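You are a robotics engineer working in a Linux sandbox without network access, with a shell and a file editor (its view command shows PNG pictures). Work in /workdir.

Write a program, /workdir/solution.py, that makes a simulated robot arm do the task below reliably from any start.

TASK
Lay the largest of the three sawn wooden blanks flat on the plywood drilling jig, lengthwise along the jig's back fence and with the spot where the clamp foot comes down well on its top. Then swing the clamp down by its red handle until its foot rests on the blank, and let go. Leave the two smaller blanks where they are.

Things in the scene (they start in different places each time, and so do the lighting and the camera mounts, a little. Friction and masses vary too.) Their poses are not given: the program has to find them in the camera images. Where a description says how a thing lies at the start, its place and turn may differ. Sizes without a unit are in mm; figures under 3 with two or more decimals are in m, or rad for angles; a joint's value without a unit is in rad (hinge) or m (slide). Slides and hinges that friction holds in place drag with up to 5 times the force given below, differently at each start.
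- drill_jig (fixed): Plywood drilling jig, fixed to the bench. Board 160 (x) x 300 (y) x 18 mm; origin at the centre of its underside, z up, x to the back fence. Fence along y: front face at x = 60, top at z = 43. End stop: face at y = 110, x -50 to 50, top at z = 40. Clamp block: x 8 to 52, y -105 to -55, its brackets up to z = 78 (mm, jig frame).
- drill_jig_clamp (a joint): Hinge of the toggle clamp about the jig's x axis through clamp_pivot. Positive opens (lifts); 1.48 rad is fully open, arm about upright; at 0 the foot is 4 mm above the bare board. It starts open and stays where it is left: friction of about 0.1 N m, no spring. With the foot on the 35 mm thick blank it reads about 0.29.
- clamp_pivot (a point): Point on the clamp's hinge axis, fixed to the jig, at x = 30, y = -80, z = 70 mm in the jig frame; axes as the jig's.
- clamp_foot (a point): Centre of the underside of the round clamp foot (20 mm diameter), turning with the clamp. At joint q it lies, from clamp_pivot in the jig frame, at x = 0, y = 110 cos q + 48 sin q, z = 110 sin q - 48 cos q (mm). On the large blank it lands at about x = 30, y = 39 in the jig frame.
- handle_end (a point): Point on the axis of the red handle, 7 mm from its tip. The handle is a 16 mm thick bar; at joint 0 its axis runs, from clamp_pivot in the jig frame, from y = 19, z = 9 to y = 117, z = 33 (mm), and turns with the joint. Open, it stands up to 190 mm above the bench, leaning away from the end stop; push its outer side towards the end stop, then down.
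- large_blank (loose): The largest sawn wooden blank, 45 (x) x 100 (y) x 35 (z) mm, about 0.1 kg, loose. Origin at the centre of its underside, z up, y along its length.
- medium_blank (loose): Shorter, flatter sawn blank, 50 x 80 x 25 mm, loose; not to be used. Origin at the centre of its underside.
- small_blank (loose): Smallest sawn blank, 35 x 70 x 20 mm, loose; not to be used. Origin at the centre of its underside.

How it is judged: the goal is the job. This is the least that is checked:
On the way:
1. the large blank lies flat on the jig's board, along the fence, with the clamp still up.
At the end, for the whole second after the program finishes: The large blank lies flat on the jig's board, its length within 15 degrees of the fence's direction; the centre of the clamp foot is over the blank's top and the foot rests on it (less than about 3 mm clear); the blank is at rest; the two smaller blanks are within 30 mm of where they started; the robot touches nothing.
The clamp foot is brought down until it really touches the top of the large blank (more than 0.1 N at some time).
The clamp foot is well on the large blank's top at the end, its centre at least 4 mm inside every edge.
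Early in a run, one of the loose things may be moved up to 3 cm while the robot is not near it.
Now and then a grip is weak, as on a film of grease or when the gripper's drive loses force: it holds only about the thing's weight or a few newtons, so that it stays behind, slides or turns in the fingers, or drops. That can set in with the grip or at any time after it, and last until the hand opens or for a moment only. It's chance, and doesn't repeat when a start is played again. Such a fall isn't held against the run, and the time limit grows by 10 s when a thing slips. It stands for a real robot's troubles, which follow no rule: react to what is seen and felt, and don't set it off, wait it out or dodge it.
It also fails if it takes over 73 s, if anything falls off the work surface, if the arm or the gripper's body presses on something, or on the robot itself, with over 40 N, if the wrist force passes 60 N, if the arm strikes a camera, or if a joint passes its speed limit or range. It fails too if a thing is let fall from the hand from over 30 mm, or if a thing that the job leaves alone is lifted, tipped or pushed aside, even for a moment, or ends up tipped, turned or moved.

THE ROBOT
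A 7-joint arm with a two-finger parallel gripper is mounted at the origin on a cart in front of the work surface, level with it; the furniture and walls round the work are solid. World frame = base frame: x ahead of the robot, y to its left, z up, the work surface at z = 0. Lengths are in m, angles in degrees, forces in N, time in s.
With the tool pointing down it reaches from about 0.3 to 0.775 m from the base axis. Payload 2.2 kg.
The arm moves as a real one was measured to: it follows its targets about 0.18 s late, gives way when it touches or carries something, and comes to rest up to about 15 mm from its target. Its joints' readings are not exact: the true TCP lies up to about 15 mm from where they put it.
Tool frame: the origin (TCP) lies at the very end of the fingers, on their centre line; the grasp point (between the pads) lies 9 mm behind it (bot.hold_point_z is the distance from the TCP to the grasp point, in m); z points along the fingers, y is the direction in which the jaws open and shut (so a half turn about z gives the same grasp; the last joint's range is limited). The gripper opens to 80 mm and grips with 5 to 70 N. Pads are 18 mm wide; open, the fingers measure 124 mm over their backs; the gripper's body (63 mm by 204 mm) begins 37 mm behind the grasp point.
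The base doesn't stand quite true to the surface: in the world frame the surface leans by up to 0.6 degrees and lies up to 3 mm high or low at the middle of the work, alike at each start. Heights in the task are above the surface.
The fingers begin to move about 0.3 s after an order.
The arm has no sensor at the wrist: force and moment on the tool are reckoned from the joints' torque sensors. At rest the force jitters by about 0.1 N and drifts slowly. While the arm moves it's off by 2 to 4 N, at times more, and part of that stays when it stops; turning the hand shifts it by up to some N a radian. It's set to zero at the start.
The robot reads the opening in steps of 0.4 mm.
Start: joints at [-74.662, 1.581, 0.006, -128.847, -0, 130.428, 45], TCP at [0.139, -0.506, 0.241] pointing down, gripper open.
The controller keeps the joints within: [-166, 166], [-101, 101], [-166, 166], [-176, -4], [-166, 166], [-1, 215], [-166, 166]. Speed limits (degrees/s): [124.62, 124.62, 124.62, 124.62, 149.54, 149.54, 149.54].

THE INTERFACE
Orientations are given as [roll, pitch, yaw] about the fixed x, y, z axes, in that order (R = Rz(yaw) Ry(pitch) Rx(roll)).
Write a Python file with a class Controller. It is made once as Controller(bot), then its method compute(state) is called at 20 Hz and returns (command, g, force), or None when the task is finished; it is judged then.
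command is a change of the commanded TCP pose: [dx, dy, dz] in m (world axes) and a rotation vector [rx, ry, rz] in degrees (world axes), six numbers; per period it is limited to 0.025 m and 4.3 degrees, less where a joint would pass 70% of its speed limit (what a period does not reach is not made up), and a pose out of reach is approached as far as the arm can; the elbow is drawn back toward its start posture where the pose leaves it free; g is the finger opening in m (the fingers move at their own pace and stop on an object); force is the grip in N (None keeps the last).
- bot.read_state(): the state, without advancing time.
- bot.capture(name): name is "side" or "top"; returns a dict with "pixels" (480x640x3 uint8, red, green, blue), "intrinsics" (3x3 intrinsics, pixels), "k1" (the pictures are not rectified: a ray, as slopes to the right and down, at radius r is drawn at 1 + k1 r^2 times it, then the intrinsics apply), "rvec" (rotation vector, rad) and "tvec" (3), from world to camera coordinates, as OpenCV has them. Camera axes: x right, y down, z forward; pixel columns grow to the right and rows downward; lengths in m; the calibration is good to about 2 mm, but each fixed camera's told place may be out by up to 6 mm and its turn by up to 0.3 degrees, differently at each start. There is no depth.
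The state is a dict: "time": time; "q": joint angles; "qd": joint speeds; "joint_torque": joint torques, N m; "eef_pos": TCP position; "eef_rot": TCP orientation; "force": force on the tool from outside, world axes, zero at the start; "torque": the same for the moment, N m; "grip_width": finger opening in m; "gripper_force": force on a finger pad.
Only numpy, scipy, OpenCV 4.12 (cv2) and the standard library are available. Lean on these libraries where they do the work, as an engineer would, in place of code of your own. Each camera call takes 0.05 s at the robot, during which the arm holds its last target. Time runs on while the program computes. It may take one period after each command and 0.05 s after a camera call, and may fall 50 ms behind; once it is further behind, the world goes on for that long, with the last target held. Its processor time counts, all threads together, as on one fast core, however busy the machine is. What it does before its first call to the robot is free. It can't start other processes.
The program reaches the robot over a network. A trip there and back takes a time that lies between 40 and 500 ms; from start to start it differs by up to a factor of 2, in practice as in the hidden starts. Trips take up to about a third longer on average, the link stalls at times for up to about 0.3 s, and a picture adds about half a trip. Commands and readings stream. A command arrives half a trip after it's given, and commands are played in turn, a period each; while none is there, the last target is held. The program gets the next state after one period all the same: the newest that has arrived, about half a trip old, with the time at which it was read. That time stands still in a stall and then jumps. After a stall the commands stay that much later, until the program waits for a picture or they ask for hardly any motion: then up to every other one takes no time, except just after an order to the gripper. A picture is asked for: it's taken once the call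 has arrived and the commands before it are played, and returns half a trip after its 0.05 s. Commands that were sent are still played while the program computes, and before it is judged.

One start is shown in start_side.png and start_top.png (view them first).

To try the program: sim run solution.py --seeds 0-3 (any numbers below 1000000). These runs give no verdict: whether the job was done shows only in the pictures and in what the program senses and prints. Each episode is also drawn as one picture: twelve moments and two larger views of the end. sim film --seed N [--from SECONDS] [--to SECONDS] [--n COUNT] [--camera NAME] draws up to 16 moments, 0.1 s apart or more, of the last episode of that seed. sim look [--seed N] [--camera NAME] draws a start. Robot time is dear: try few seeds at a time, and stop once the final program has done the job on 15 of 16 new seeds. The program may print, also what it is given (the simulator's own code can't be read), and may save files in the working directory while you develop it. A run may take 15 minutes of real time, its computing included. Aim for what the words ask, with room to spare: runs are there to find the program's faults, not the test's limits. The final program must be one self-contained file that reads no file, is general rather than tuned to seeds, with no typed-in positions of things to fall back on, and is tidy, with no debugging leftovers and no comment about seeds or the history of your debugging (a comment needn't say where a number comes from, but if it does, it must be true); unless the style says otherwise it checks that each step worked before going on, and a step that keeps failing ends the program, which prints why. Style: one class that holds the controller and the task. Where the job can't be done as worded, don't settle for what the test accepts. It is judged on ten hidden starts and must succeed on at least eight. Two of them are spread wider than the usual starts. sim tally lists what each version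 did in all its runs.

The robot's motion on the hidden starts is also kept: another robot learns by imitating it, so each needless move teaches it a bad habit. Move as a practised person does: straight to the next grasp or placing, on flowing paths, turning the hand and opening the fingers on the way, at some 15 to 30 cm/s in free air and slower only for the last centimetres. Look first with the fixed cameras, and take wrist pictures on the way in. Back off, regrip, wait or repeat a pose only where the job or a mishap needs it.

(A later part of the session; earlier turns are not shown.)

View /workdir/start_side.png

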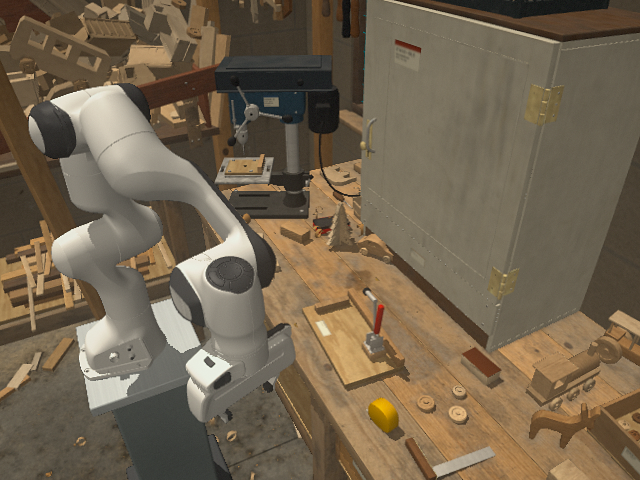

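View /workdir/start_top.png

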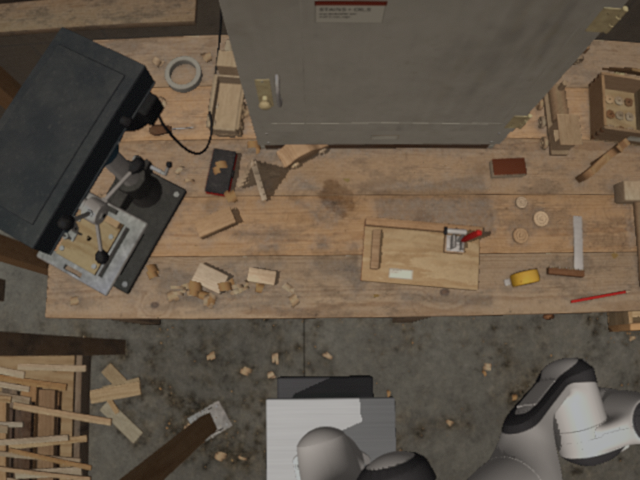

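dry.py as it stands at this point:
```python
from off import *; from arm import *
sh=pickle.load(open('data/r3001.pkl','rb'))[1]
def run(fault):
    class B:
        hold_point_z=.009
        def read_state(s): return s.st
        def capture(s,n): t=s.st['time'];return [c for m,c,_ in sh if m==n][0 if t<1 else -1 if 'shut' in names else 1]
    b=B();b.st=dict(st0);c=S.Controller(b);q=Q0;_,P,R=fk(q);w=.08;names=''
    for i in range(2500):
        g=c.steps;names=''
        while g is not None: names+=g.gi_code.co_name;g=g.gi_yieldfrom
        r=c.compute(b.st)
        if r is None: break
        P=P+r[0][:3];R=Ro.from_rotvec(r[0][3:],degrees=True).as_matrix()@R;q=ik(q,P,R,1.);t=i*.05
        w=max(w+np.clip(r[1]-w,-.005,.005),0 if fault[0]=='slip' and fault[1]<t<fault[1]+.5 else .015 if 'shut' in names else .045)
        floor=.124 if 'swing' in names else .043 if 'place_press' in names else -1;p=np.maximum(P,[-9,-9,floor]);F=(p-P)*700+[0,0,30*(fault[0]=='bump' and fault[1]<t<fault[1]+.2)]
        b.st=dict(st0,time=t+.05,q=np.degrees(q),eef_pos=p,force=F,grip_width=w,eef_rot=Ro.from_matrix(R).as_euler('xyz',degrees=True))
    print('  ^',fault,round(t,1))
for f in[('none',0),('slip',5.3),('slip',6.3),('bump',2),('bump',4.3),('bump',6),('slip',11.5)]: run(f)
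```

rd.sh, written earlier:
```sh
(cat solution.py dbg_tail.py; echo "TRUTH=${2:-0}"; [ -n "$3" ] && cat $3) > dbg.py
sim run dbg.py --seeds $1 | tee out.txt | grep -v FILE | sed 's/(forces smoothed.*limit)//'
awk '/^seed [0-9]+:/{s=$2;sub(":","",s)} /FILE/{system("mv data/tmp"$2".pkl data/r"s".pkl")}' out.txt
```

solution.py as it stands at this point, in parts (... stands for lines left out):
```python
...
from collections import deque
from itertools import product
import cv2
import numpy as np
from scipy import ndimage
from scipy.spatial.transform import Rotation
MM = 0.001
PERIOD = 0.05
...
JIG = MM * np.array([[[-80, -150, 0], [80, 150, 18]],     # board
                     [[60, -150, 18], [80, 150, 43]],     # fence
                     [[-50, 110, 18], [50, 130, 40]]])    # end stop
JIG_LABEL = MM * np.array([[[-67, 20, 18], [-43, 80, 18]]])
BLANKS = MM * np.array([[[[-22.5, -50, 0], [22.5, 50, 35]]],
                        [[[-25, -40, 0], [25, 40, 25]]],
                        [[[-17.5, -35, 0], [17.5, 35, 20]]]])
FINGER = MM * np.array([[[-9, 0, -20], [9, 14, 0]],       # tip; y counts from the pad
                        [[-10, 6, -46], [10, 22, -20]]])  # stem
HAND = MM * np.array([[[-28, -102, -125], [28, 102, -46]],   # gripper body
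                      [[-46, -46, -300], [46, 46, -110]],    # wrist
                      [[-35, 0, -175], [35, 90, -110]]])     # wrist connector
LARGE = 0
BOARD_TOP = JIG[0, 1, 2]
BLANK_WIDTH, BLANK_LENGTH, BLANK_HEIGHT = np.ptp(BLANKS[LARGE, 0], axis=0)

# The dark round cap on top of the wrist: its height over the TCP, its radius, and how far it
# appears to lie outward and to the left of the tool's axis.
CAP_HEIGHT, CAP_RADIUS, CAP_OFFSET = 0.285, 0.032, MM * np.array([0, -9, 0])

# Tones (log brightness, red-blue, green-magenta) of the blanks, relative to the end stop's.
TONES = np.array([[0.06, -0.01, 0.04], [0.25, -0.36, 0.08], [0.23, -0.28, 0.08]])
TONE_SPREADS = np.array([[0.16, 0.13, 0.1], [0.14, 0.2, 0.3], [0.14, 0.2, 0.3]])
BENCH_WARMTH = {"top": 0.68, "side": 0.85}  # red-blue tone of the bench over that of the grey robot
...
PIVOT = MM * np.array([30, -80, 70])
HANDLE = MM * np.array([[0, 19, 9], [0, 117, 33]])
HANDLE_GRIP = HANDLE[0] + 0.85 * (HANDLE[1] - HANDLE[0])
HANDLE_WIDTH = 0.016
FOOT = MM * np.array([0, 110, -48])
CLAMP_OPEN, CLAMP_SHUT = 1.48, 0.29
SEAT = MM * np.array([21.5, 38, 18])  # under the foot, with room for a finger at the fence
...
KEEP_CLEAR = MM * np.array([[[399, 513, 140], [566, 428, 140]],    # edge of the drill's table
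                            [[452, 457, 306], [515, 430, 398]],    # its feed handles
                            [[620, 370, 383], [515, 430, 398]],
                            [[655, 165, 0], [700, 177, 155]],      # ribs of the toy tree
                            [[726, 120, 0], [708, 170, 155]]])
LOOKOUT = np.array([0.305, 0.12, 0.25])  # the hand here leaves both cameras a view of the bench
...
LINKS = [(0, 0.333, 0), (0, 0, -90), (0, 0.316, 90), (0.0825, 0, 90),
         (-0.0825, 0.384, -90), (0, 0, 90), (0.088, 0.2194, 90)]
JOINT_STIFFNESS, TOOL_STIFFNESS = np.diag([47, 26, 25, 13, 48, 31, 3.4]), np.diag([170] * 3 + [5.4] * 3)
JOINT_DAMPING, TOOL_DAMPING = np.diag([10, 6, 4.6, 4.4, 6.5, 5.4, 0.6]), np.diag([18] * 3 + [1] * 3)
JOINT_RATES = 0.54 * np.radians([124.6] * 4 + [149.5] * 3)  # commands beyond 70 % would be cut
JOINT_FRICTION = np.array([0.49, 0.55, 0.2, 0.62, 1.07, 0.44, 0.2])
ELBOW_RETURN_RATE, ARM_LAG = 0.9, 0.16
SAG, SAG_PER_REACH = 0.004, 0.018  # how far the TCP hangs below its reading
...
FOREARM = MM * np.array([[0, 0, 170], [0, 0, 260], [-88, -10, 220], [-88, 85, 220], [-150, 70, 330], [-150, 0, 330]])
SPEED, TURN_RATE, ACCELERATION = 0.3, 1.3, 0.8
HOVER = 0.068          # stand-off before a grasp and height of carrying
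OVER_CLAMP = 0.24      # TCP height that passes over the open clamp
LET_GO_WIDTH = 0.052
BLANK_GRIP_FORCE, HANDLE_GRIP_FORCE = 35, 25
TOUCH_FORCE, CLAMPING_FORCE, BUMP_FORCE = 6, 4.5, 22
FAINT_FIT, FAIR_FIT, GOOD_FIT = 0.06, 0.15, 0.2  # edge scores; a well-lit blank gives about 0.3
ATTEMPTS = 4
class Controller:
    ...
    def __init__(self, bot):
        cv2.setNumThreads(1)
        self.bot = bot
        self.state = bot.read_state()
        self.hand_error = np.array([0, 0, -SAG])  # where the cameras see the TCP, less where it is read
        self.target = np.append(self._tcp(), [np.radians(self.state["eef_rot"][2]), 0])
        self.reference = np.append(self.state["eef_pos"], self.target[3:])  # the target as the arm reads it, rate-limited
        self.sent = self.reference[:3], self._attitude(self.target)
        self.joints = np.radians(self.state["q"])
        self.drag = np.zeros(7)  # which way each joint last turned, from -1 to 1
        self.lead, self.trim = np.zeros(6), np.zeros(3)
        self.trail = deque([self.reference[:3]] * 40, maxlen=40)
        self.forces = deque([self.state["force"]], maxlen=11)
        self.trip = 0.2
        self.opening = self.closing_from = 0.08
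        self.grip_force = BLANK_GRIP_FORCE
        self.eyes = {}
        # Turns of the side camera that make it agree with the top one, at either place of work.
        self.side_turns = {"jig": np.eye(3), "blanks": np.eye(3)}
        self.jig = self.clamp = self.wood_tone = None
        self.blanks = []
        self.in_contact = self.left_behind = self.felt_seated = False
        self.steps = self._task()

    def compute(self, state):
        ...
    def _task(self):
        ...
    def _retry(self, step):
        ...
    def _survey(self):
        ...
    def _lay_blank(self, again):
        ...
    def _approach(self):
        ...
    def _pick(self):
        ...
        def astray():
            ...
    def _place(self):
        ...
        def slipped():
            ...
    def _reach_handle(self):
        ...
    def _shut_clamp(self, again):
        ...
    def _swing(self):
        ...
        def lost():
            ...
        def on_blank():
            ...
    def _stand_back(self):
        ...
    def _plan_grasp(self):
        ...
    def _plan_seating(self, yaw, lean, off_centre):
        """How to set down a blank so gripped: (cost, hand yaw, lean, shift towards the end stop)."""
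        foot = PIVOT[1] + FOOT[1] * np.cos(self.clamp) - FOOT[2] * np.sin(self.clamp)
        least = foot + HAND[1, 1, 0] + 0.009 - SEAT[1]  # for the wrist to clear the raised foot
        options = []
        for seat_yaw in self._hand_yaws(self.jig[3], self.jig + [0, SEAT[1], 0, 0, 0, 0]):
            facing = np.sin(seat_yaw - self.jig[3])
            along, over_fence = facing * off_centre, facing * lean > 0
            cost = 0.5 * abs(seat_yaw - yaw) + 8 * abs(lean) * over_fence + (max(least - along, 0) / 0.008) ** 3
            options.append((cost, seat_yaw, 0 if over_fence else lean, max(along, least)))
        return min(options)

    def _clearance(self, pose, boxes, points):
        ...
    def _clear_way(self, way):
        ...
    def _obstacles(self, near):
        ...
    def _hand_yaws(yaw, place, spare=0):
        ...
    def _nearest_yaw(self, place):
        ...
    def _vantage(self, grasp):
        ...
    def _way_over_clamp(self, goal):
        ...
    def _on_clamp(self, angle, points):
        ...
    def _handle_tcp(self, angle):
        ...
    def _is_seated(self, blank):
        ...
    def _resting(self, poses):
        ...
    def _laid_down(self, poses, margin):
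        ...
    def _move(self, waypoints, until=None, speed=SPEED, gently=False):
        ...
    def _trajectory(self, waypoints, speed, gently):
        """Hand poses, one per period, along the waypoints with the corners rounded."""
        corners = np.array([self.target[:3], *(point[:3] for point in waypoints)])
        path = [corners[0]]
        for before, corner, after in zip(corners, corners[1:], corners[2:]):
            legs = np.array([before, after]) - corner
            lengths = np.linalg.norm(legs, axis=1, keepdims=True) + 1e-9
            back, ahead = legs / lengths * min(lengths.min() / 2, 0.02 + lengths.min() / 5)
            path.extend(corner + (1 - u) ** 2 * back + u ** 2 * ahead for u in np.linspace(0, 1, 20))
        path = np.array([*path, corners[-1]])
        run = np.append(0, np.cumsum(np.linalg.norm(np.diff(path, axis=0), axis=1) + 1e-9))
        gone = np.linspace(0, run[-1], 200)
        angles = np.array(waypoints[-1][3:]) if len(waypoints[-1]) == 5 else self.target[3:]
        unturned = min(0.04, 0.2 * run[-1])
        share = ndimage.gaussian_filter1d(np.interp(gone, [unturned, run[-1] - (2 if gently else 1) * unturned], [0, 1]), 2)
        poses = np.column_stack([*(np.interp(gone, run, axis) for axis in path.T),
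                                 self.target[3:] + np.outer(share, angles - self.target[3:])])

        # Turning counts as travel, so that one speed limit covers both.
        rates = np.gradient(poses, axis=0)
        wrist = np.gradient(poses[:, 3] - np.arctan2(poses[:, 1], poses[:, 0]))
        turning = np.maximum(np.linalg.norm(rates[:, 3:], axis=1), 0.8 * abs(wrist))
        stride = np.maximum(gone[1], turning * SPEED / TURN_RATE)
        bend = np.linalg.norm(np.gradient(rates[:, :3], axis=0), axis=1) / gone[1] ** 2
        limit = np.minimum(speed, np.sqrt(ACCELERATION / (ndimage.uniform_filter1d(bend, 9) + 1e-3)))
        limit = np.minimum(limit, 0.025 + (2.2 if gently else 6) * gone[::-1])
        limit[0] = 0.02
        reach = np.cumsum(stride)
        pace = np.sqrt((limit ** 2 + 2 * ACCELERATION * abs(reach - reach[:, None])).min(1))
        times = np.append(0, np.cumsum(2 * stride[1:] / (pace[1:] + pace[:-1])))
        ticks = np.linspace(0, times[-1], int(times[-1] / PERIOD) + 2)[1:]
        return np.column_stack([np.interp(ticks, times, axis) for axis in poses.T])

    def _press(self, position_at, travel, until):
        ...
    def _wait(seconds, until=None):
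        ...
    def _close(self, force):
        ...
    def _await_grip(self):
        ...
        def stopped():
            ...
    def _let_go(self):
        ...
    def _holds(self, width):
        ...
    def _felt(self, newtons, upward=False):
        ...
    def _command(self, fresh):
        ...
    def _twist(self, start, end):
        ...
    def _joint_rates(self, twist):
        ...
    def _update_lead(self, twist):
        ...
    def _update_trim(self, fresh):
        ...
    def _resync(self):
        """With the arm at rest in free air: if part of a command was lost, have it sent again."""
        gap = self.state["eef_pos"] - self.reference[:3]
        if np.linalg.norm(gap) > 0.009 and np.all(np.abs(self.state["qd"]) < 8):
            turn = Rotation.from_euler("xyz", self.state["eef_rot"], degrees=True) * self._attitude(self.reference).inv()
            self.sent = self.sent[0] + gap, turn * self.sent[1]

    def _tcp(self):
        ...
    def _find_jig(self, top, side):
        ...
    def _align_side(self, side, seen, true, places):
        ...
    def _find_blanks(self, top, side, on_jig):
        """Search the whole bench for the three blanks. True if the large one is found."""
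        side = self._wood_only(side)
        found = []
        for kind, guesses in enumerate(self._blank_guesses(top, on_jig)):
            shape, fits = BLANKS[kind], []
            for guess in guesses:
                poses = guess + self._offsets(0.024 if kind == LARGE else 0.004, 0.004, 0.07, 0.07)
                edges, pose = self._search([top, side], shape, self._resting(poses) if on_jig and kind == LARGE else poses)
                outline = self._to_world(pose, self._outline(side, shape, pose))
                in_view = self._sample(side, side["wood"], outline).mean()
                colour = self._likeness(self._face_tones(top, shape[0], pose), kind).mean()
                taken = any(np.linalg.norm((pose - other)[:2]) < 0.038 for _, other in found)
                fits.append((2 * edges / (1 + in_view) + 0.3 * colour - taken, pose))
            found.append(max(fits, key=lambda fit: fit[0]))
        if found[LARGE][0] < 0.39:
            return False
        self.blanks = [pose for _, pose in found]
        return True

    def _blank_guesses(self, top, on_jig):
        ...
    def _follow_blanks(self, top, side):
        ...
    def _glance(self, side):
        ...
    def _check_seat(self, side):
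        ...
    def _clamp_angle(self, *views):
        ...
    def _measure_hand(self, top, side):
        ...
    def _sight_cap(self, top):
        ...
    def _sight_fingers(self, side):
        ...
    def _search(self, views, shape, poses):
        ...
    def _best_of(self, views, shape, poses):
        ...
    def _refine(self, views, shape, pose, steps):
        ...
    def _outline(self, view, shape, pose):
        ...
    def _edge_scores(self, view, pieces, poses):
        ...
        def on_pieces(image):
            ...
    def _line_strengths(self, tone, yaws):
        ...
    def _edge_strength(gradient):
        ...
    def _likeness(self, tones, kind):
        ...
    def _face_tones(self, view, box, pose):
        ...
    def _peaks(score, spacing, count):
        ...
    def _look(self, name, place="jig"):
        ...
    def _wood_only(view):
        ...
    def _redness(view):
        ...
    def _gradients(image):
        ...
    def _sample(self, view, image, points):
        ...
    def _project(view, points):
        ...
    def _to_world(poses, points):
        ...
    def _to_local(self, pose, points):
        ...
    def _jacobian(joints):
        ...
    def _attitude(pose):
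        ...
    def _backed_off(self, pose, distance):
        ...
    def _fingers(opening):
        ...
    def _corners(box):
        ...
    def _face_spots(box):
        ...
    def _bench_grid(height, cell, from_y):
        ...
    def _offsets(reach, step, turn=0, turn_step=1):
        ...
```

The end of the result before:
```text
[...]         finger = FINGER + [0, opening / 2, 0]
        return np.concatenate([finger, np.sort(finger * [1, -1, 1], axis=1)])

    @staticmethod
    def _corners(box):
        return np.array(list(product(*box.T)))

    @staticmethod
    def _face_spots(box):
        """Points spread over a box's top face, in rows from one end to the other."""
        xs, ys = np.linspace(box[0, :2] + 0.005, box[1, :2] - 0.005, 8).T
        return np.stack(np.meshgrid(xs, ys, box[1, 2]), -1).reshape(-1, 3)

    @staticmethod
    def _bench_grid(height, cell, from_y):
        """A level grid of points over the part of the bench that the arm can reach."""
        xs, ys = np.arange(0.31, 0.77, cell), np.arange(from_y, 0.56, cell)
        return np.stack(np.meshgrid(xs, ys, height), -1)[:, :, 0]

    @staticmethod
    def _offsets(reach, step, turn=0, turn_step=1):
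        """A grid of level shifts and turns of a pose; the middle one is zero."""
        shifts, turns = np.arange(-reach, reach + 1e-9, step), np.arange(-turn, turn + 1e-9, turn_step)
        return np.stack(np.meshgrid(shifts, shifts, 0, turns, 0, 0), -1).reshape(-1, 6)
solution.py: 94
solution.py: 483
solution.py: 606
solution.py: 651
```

```bash
cd /workdir && python3 - <<'E'
s=open('solution.py').read()
def rep(a,b):
    global s
    assert s.count(a)==1,a
    s=s.replace(a,b)
rep("BLANK_WIDTH, BLANK_LENGTH, BLANK_HEIGHT =","BLANK_WIDTH, _, BLANK_HEIGHT =")
rep("""        self.reference = np.append(self.state["eef_pos"], self.target[3:])  # the target as the arm reads it, rate-limited
""","""        self.reference = np.append(self.state["eef_pos"], self.target[3:])  # the target as the arm reads it
""")
rep("""        share = ndimage.gaussian_filter1d(np.interp(gone, [unturned, run[-1] - (2 if gently else 1) * unturned], [0, 1]), 2)
""","""        turned = run[-1] - (2 if gently else 1) * unturned
        share = ndimage.gaussian_filter1d(np.interp(gone, [unturned, turned], [0, 1]), 2)
""")
rep("""            turn = Rotation.from_euler("xyz", self.state["eef_rot"], degrees=True) * self._attitude(self.reference).inv()
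            self.sent = self.sent[0] + gap, turn * self.sent[1]
""","""            attitude = Rotation.from_euler("xyz", self.state["eef_rot"], degrees=True)
            self.sent = self.sent[0] + gap, attitude * self._attitude(self.reference).inv() * self.sent[1]
""")
rep("""                edges, pose = self._search([top, side], shape, self._resting(poses) if on_jig and kind == LARGE else poses)
""","""                if on_jig and kind == LARGE:
                    poses = self._resting(poses)
                edges, pose = self._search([top, side], shape, poses)
""")
rep("self.jig + [0, SEAT[1], 0, 0, 0, 0]","self._to_world(self.jig, SEAT)")
open('solution.py','w').write(s)
E
awk 'length>120{print FNR}' solution.py; python3 -m pyflakes solution.py 2>&1 | head; python3 - <<'E'
import re
s=open('/workdir/solution.py').read()
for n in set(re.findall(r'\b[A-Z][A-Z_]{2,}\b',s))|set(re.findall(r'def (\w+)',s)):
    if len(re.findall(r'\b'+n+r'\b',s))<2: print('unused',n)
E
OMP_NUM_THREADS=1 python3 dry.py | grep -c Done; cat rd.sh; sim tally | tail -30
```

```text
unused compute
unused __init__
unused MORPH_OPEN
unused INTER_AREA
unused TM_CCORR
7
(cat solution.py dbg_tail.py; echo "TRUTH=${2:-0}"; [ -n "$3" ] && cat $3) > dbg.py
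sim run dbg.py --seeds $1 | tee out.txt | grep -v FILE | sed 's/(forces smoothed.*limit)//'
awk '/^seed [0-9]+:/{s=$2;sub(":","",s)} /FILE/{system("mv data/tmp"$2".pkl data/r"s".pkl")}' out.txt
version 1, grab.py: 6 runs, on seeds 0-5; peak wrist force 0 N, highest fall 0 mm, largest shift of a thing to be left alone 0 mm
version 2, probe.py: 2 runs, on seeds 2-3; peak wrist force 1 N, highest fall 0 mm, largest shift of a thing to be left alone 0 mm
version 3, dbg.py: 2 runs, on seeds 2-3; peak wrist force 22 N, highest fall 2 mm, largest shift of a thing to be left alone 0 mm
version 4, dbg.py: 4 runs, on seeds 0-3; peak wrist force 20 N, highest fall 1 mm, largest shift of a thing to be left alone 0 mm
version 5, dbg.py: 6 runs, on seeds 0-5; peak wrist force 19 N, highest fall 1 mm, largest shift of a thing to be left alone 0 mm
version 6, dbg.py: 6 runs, on seeds 1,5,9,37,39,49; peak wrist force 3 N, highest fall 0 mm, largest shift of a thing to be left alone 7 mm
version 7, dbg.py: 3 runs, on seeds 1,7,49; peak wrist force 19 N, highest fall 1 mm, largest shift of a thing to be left alone 0 mm
version 8, dbg.py: 5 runs, on seeds 7,20,28,39,49; peak wrist force 17 N, highest fall 1 mm, largest shift of a thing to be left alone 40 mm
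version 9, dbg.py: 4 runs, on seeds 20,22,39,49; peak wrist force 19 N, highest fall 0 mm, largest shift of a thing to be left alone 5 mm
version 10, dbg.py: 1 runs, on seeds 10; peak wrist force 15 N, highest fall 2 mm, largest shift of a thing to be left alone 0 mm
version 11, dbg.py: 2 runs, on seeds 11,13; peak wrist force 16 N, highest fall 26 mm, largest shift of a thing to be left alone 0 mm
version 12, dbg.py: 1 runs, on seeds 12; peak wrist force 14 N, highest fall 0 mm, largest shift of a thing to be left alone 0 mm
The program as it stands hasn't run.
```

```bash
cd /workdir && sim run solution.py --seeds 100-103
```

```text
seed 100: ran (23.83 s, 0.73 s of it while the program computed)
  peaks (forces smoothed over 0.04 s; joint_speed as a share of its limit): {'wrist_N': 16.52, 'joint_speed': 0.42}
  printed:
    8.0 s: the blank slipped out of the fingers
    Done: the large blank is clamped.
seed 101: ran (18.96 s, 0.68 s of it while the program computed)
  peaks (forces smoothed over 0.04 s; joint_speed as a share of its limit): {'wrist_N': 16.88, 'joint_speed': 0.56}
  printed:
    Done: the large blank is clamped.
seed 102: ran (17.35 s, 0.64 s of it while the program computed)
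  peaks (forces smoothed over 0.04 s; joint_speed as a share of its limit): {'wrist_N': 18.23, 'joint_speed': 0.38}
  printed:
    Done: the large blank is clamped.
seed 103: ran (16.95 s, 0.6 s of it while the program computed)
  peaks (forces smoothed over 0.04 s; joint_speed as a share of its limit): {'wrist_N': 12.9, 'joint_speed': 0.44}
  printed:
    Done: the large blank is clamped.
seed 100 drawn, picture: /workdir/pics/film_46_100.png
seed 101 drawn, picture: /workdir/pics/film_46_101.png
seed 102 drawn, picture: /workdir/pics/film_46_102.png
seed 103 drawn, picture: /workdir/pics/film_46_103.png
4 run
```

View /workdir/pics/film_46_100.png

```bash
cd /workdir && sim tally | tail -2; cat ends.py
```

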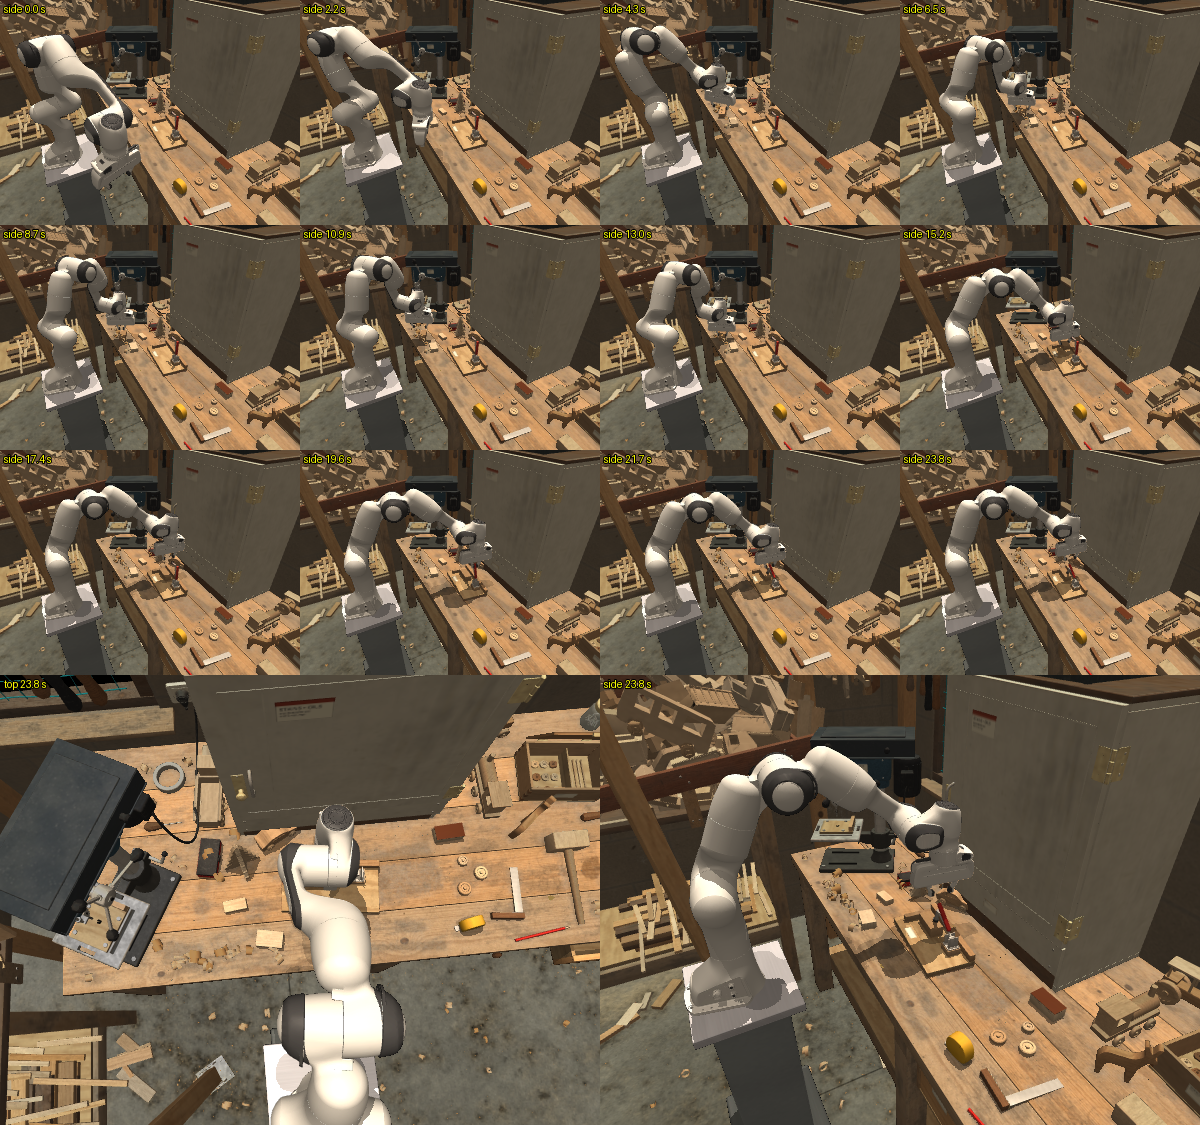

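```text
version 12, dbg.py: 1 runs, on seeds 12; peak wrist force 14 N, highest fall 0 mm, largest shift of a thing to be left alone 0 mm
version 13, solution.py as it stands: 4 runs, on seeds 100-103; peak wrist force 18 N, highest fall 0 mm, largest shift of a thing to be left alone 0 mm
from u import *; import sys,glob,os
r=[]
for s in sys.argv[1:]:
    log,sh,jig=pickle.load(open(f'data/r{s}.pkl','rb'));f=max(glob.glob(f'pics/film_*_{s}.png'),key=os.path.getmtime);im=cv2.imread(f)[675:,600:]
    u=(proj(sh[1][1],[jig[0]+.01,jig[1]+.02,.06])*600/640).astype(int)-40;m=cv2.resize(im[u[1]:u[1]+80,u[0]:u[0]+80],(480,480),interpolation=cv2.INTER_CUBIC)
    m=np.clip((np.log(m+1.)-3.2)*125,0,255).astype('u1');cv2.putText(m,s,(5,28),0,1,(0,150,0),2);r.append(m)
while len(r)%4:r.append(r[0]*0)
cv2.imwrite('m.png',np.vstack([np.hstack(r[i:i+4]) for i in range(0,len(r),4)]))
```

```bash
cd /workdir && sim run solution.py --seeds 104-107 | grep -v drawn; sim tally | tail -1
cat > ends2.py <<'E'
import cv2,numpy as np,sys,glob,os
r=[]
for s in sys.argv[1:]:
    f=max(glob.glob(f'pics/film_*_{s}.png'),key=os.path.getmtime);im=cv2.imread(f)[675:,600:]
    b,g,R=cv2.split(im.astype('f4'));red=np.clip((R-2*g+b)/(R+g+b+30),0,.3);red=cv2.GaussianBlur(red,(0,0),3)
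    red[:190]=0;red[310:]=0;red[:,:270]=0;red[:,410:]=0
    y,x=np.unravel_index(red.argmax(),red.shape)
    m=cv2.resize(im[y-25:y+55,x-45:x+35],(480,480),interpolation=cv2.INTER_CUBIC)
    m=np.clip((np.log(m+1.)-3.0)*115,0,255).astype('u1');cv2.putText(m,s,(5,28),0,1,(0,150,0),2);r.append(m)
while len(r)%4:r.append(r[0]*0)
cv2.imwrite('m.png',np.vstack([np.hstack(r[i:i+4]) for i in range(0,len(r),4)]))
E
python3 ends2.py 100 101 102 103 104 105 106 107
```

View /workdir/m.png

```text
seed 104: ran (18.67 s, 0.68 s of it while the program computed)
  peaks (forces smoothed over 0.04 s; joint_speed as a share of its limit): {'wrist_N': 16.87, 'joint_speed': 0.52}
  printed:
    Done: the large blank is clamped.
seed 105: ran (17.47 s, 0.62 s of it while the program computed)
  peaks (forces smoothed over 0.04 s; joint_speed as a share of its limit): {'wrist_N': 17.76, 'joint_speed': 0.52}
  printed:
    Done: the large blank is clamped.
seed 106: ran (23.67 s, 0.71 s of it while the program computed)
  peaks (forces smoothed over 0.04 s; joint_speed as a share of its limit): {'wrist_N': 22.94, 'joint_speed': 0.43}
  printed:
    7.8 s: the blank slipped out of the fingers
    Done: the large blank is clamped.
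seed 107: ran (19.21 s, 0.68 s of it while the program computed)
  peaks (forces smoothed over 0.04 s; joint_speed as a share of its limit): {'wrist_N': 19.25, 'joint_speed': 0.55}
  printed:
    Done: the large blank is clamped.
4 run
version 13, solution.py as it stands: 8 runs, on seeds 100-107; peak wrist force 23 N, highest fall 0 mm, largest shift of a thing to be left alone 0 mm
```

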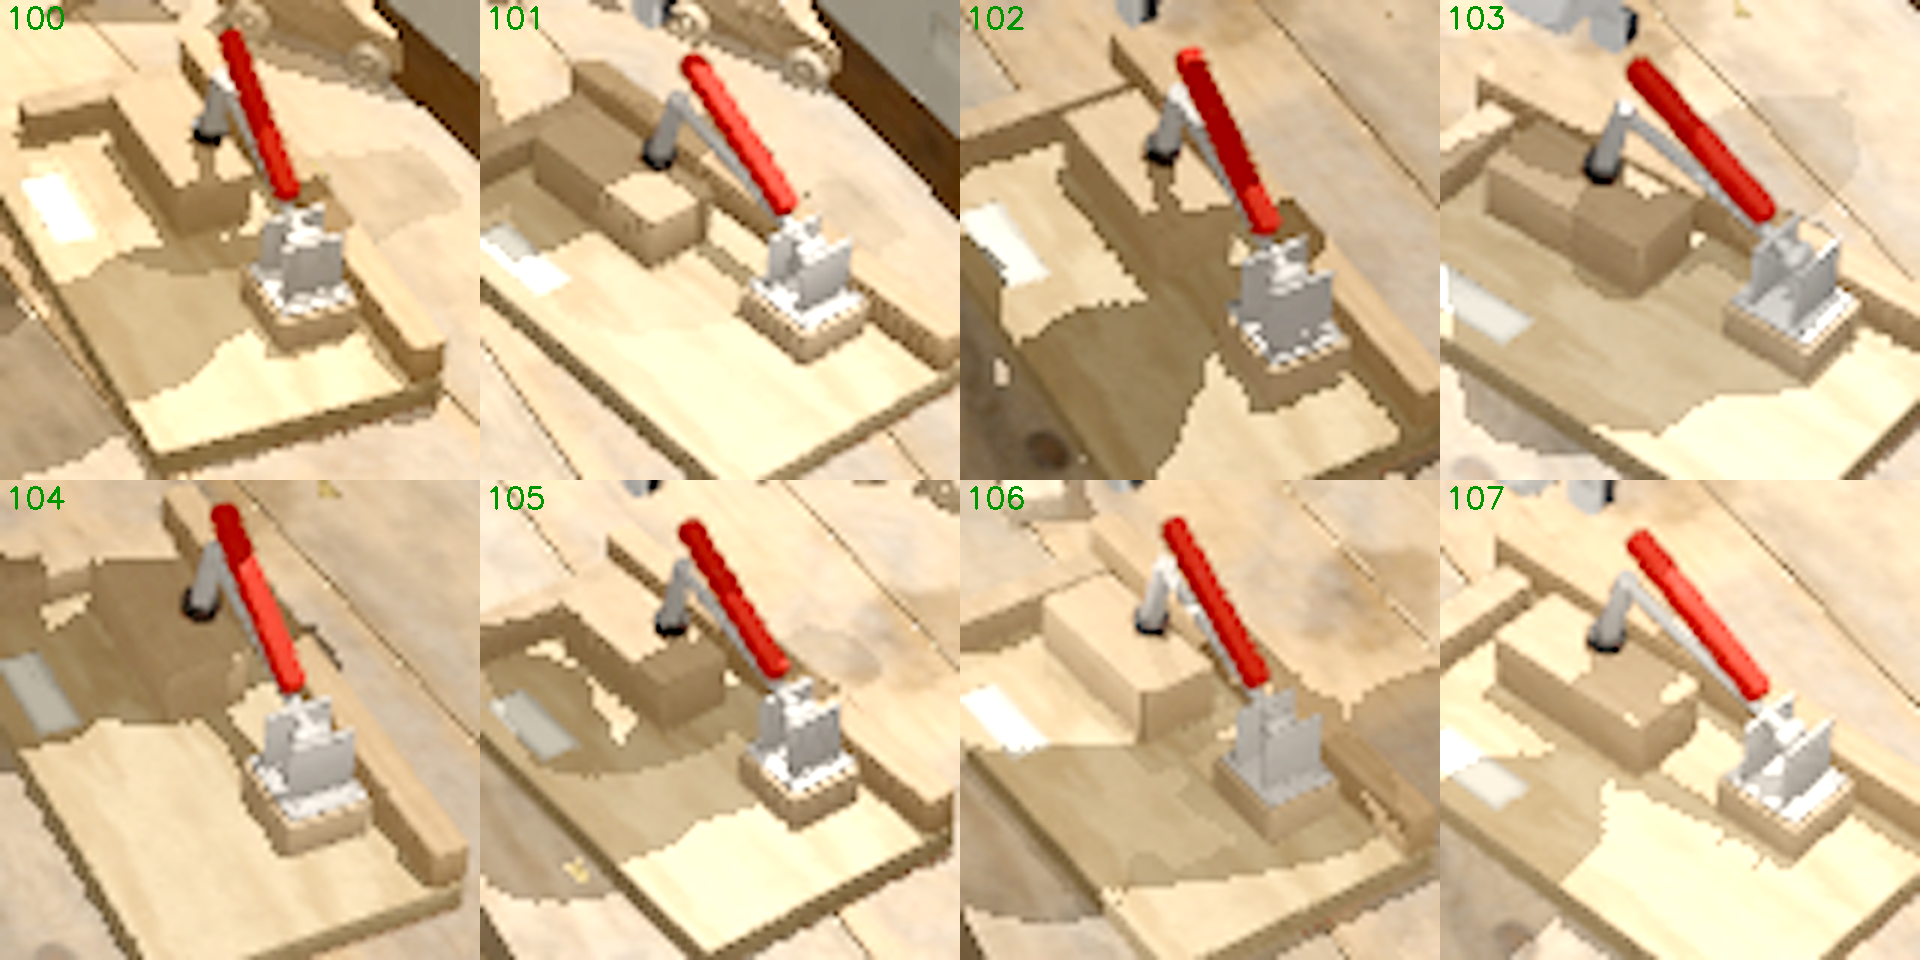

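```bash
cd /workdir && sim film --seed 106 --from 5.5 --to 13 --n 16 --camera side; sim run solution.py --seeds 108-111 | grep -v drawn; sim tally | tail -1
```

```text
picture: /workdir/pics/part_2_106.png
seed 108: ran (17.28 s, 0.68 s of it while the program computed)
  peaks (forces smoothed over 0.04 s; joint_speed as a share of its limit): {'wrist_N': 19.76, 'joint_speed': 0.52}
  printed:
    Done: the large blank is clamped.
seed 109: ran (17.29 s, 0.67 s of it while the program computed)
  peaks (forces smoothed over 0.04 s; joint_speed as a share of its limit): {'wrist_N': 17.16, 'joint_speed': 0.57}
  printed:
    Done: the large blank is clamped.
seed 110: ran (18.32 s, 0.69 s of it while the program computed)
  peaks (forces smoothed over 0.04 s; joint_speed as a share of its limit): {'wrist_N': 13.86, 'joint_speed': 0.44}
  printed:
    Done: the large blank is clamped.
seed 111: ran (18.17 s, 0.71 s of it while the program computed)
  peaks (forces smoothed over 0.04 s; joint_speed as a share of its limit): {'wrist_N': 15.13, 'joint_speed': 0.43}
  printed:
    Done: the large blank is clamped.
4 run
version 13, solution.py as it stands: 12 runs, on seeds 100-111; peak wrist force 23 N, highest fall 0 mm, largest shift of a thing to be left alone 0 mm
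```

View /workdir/pics/part_2_106.png

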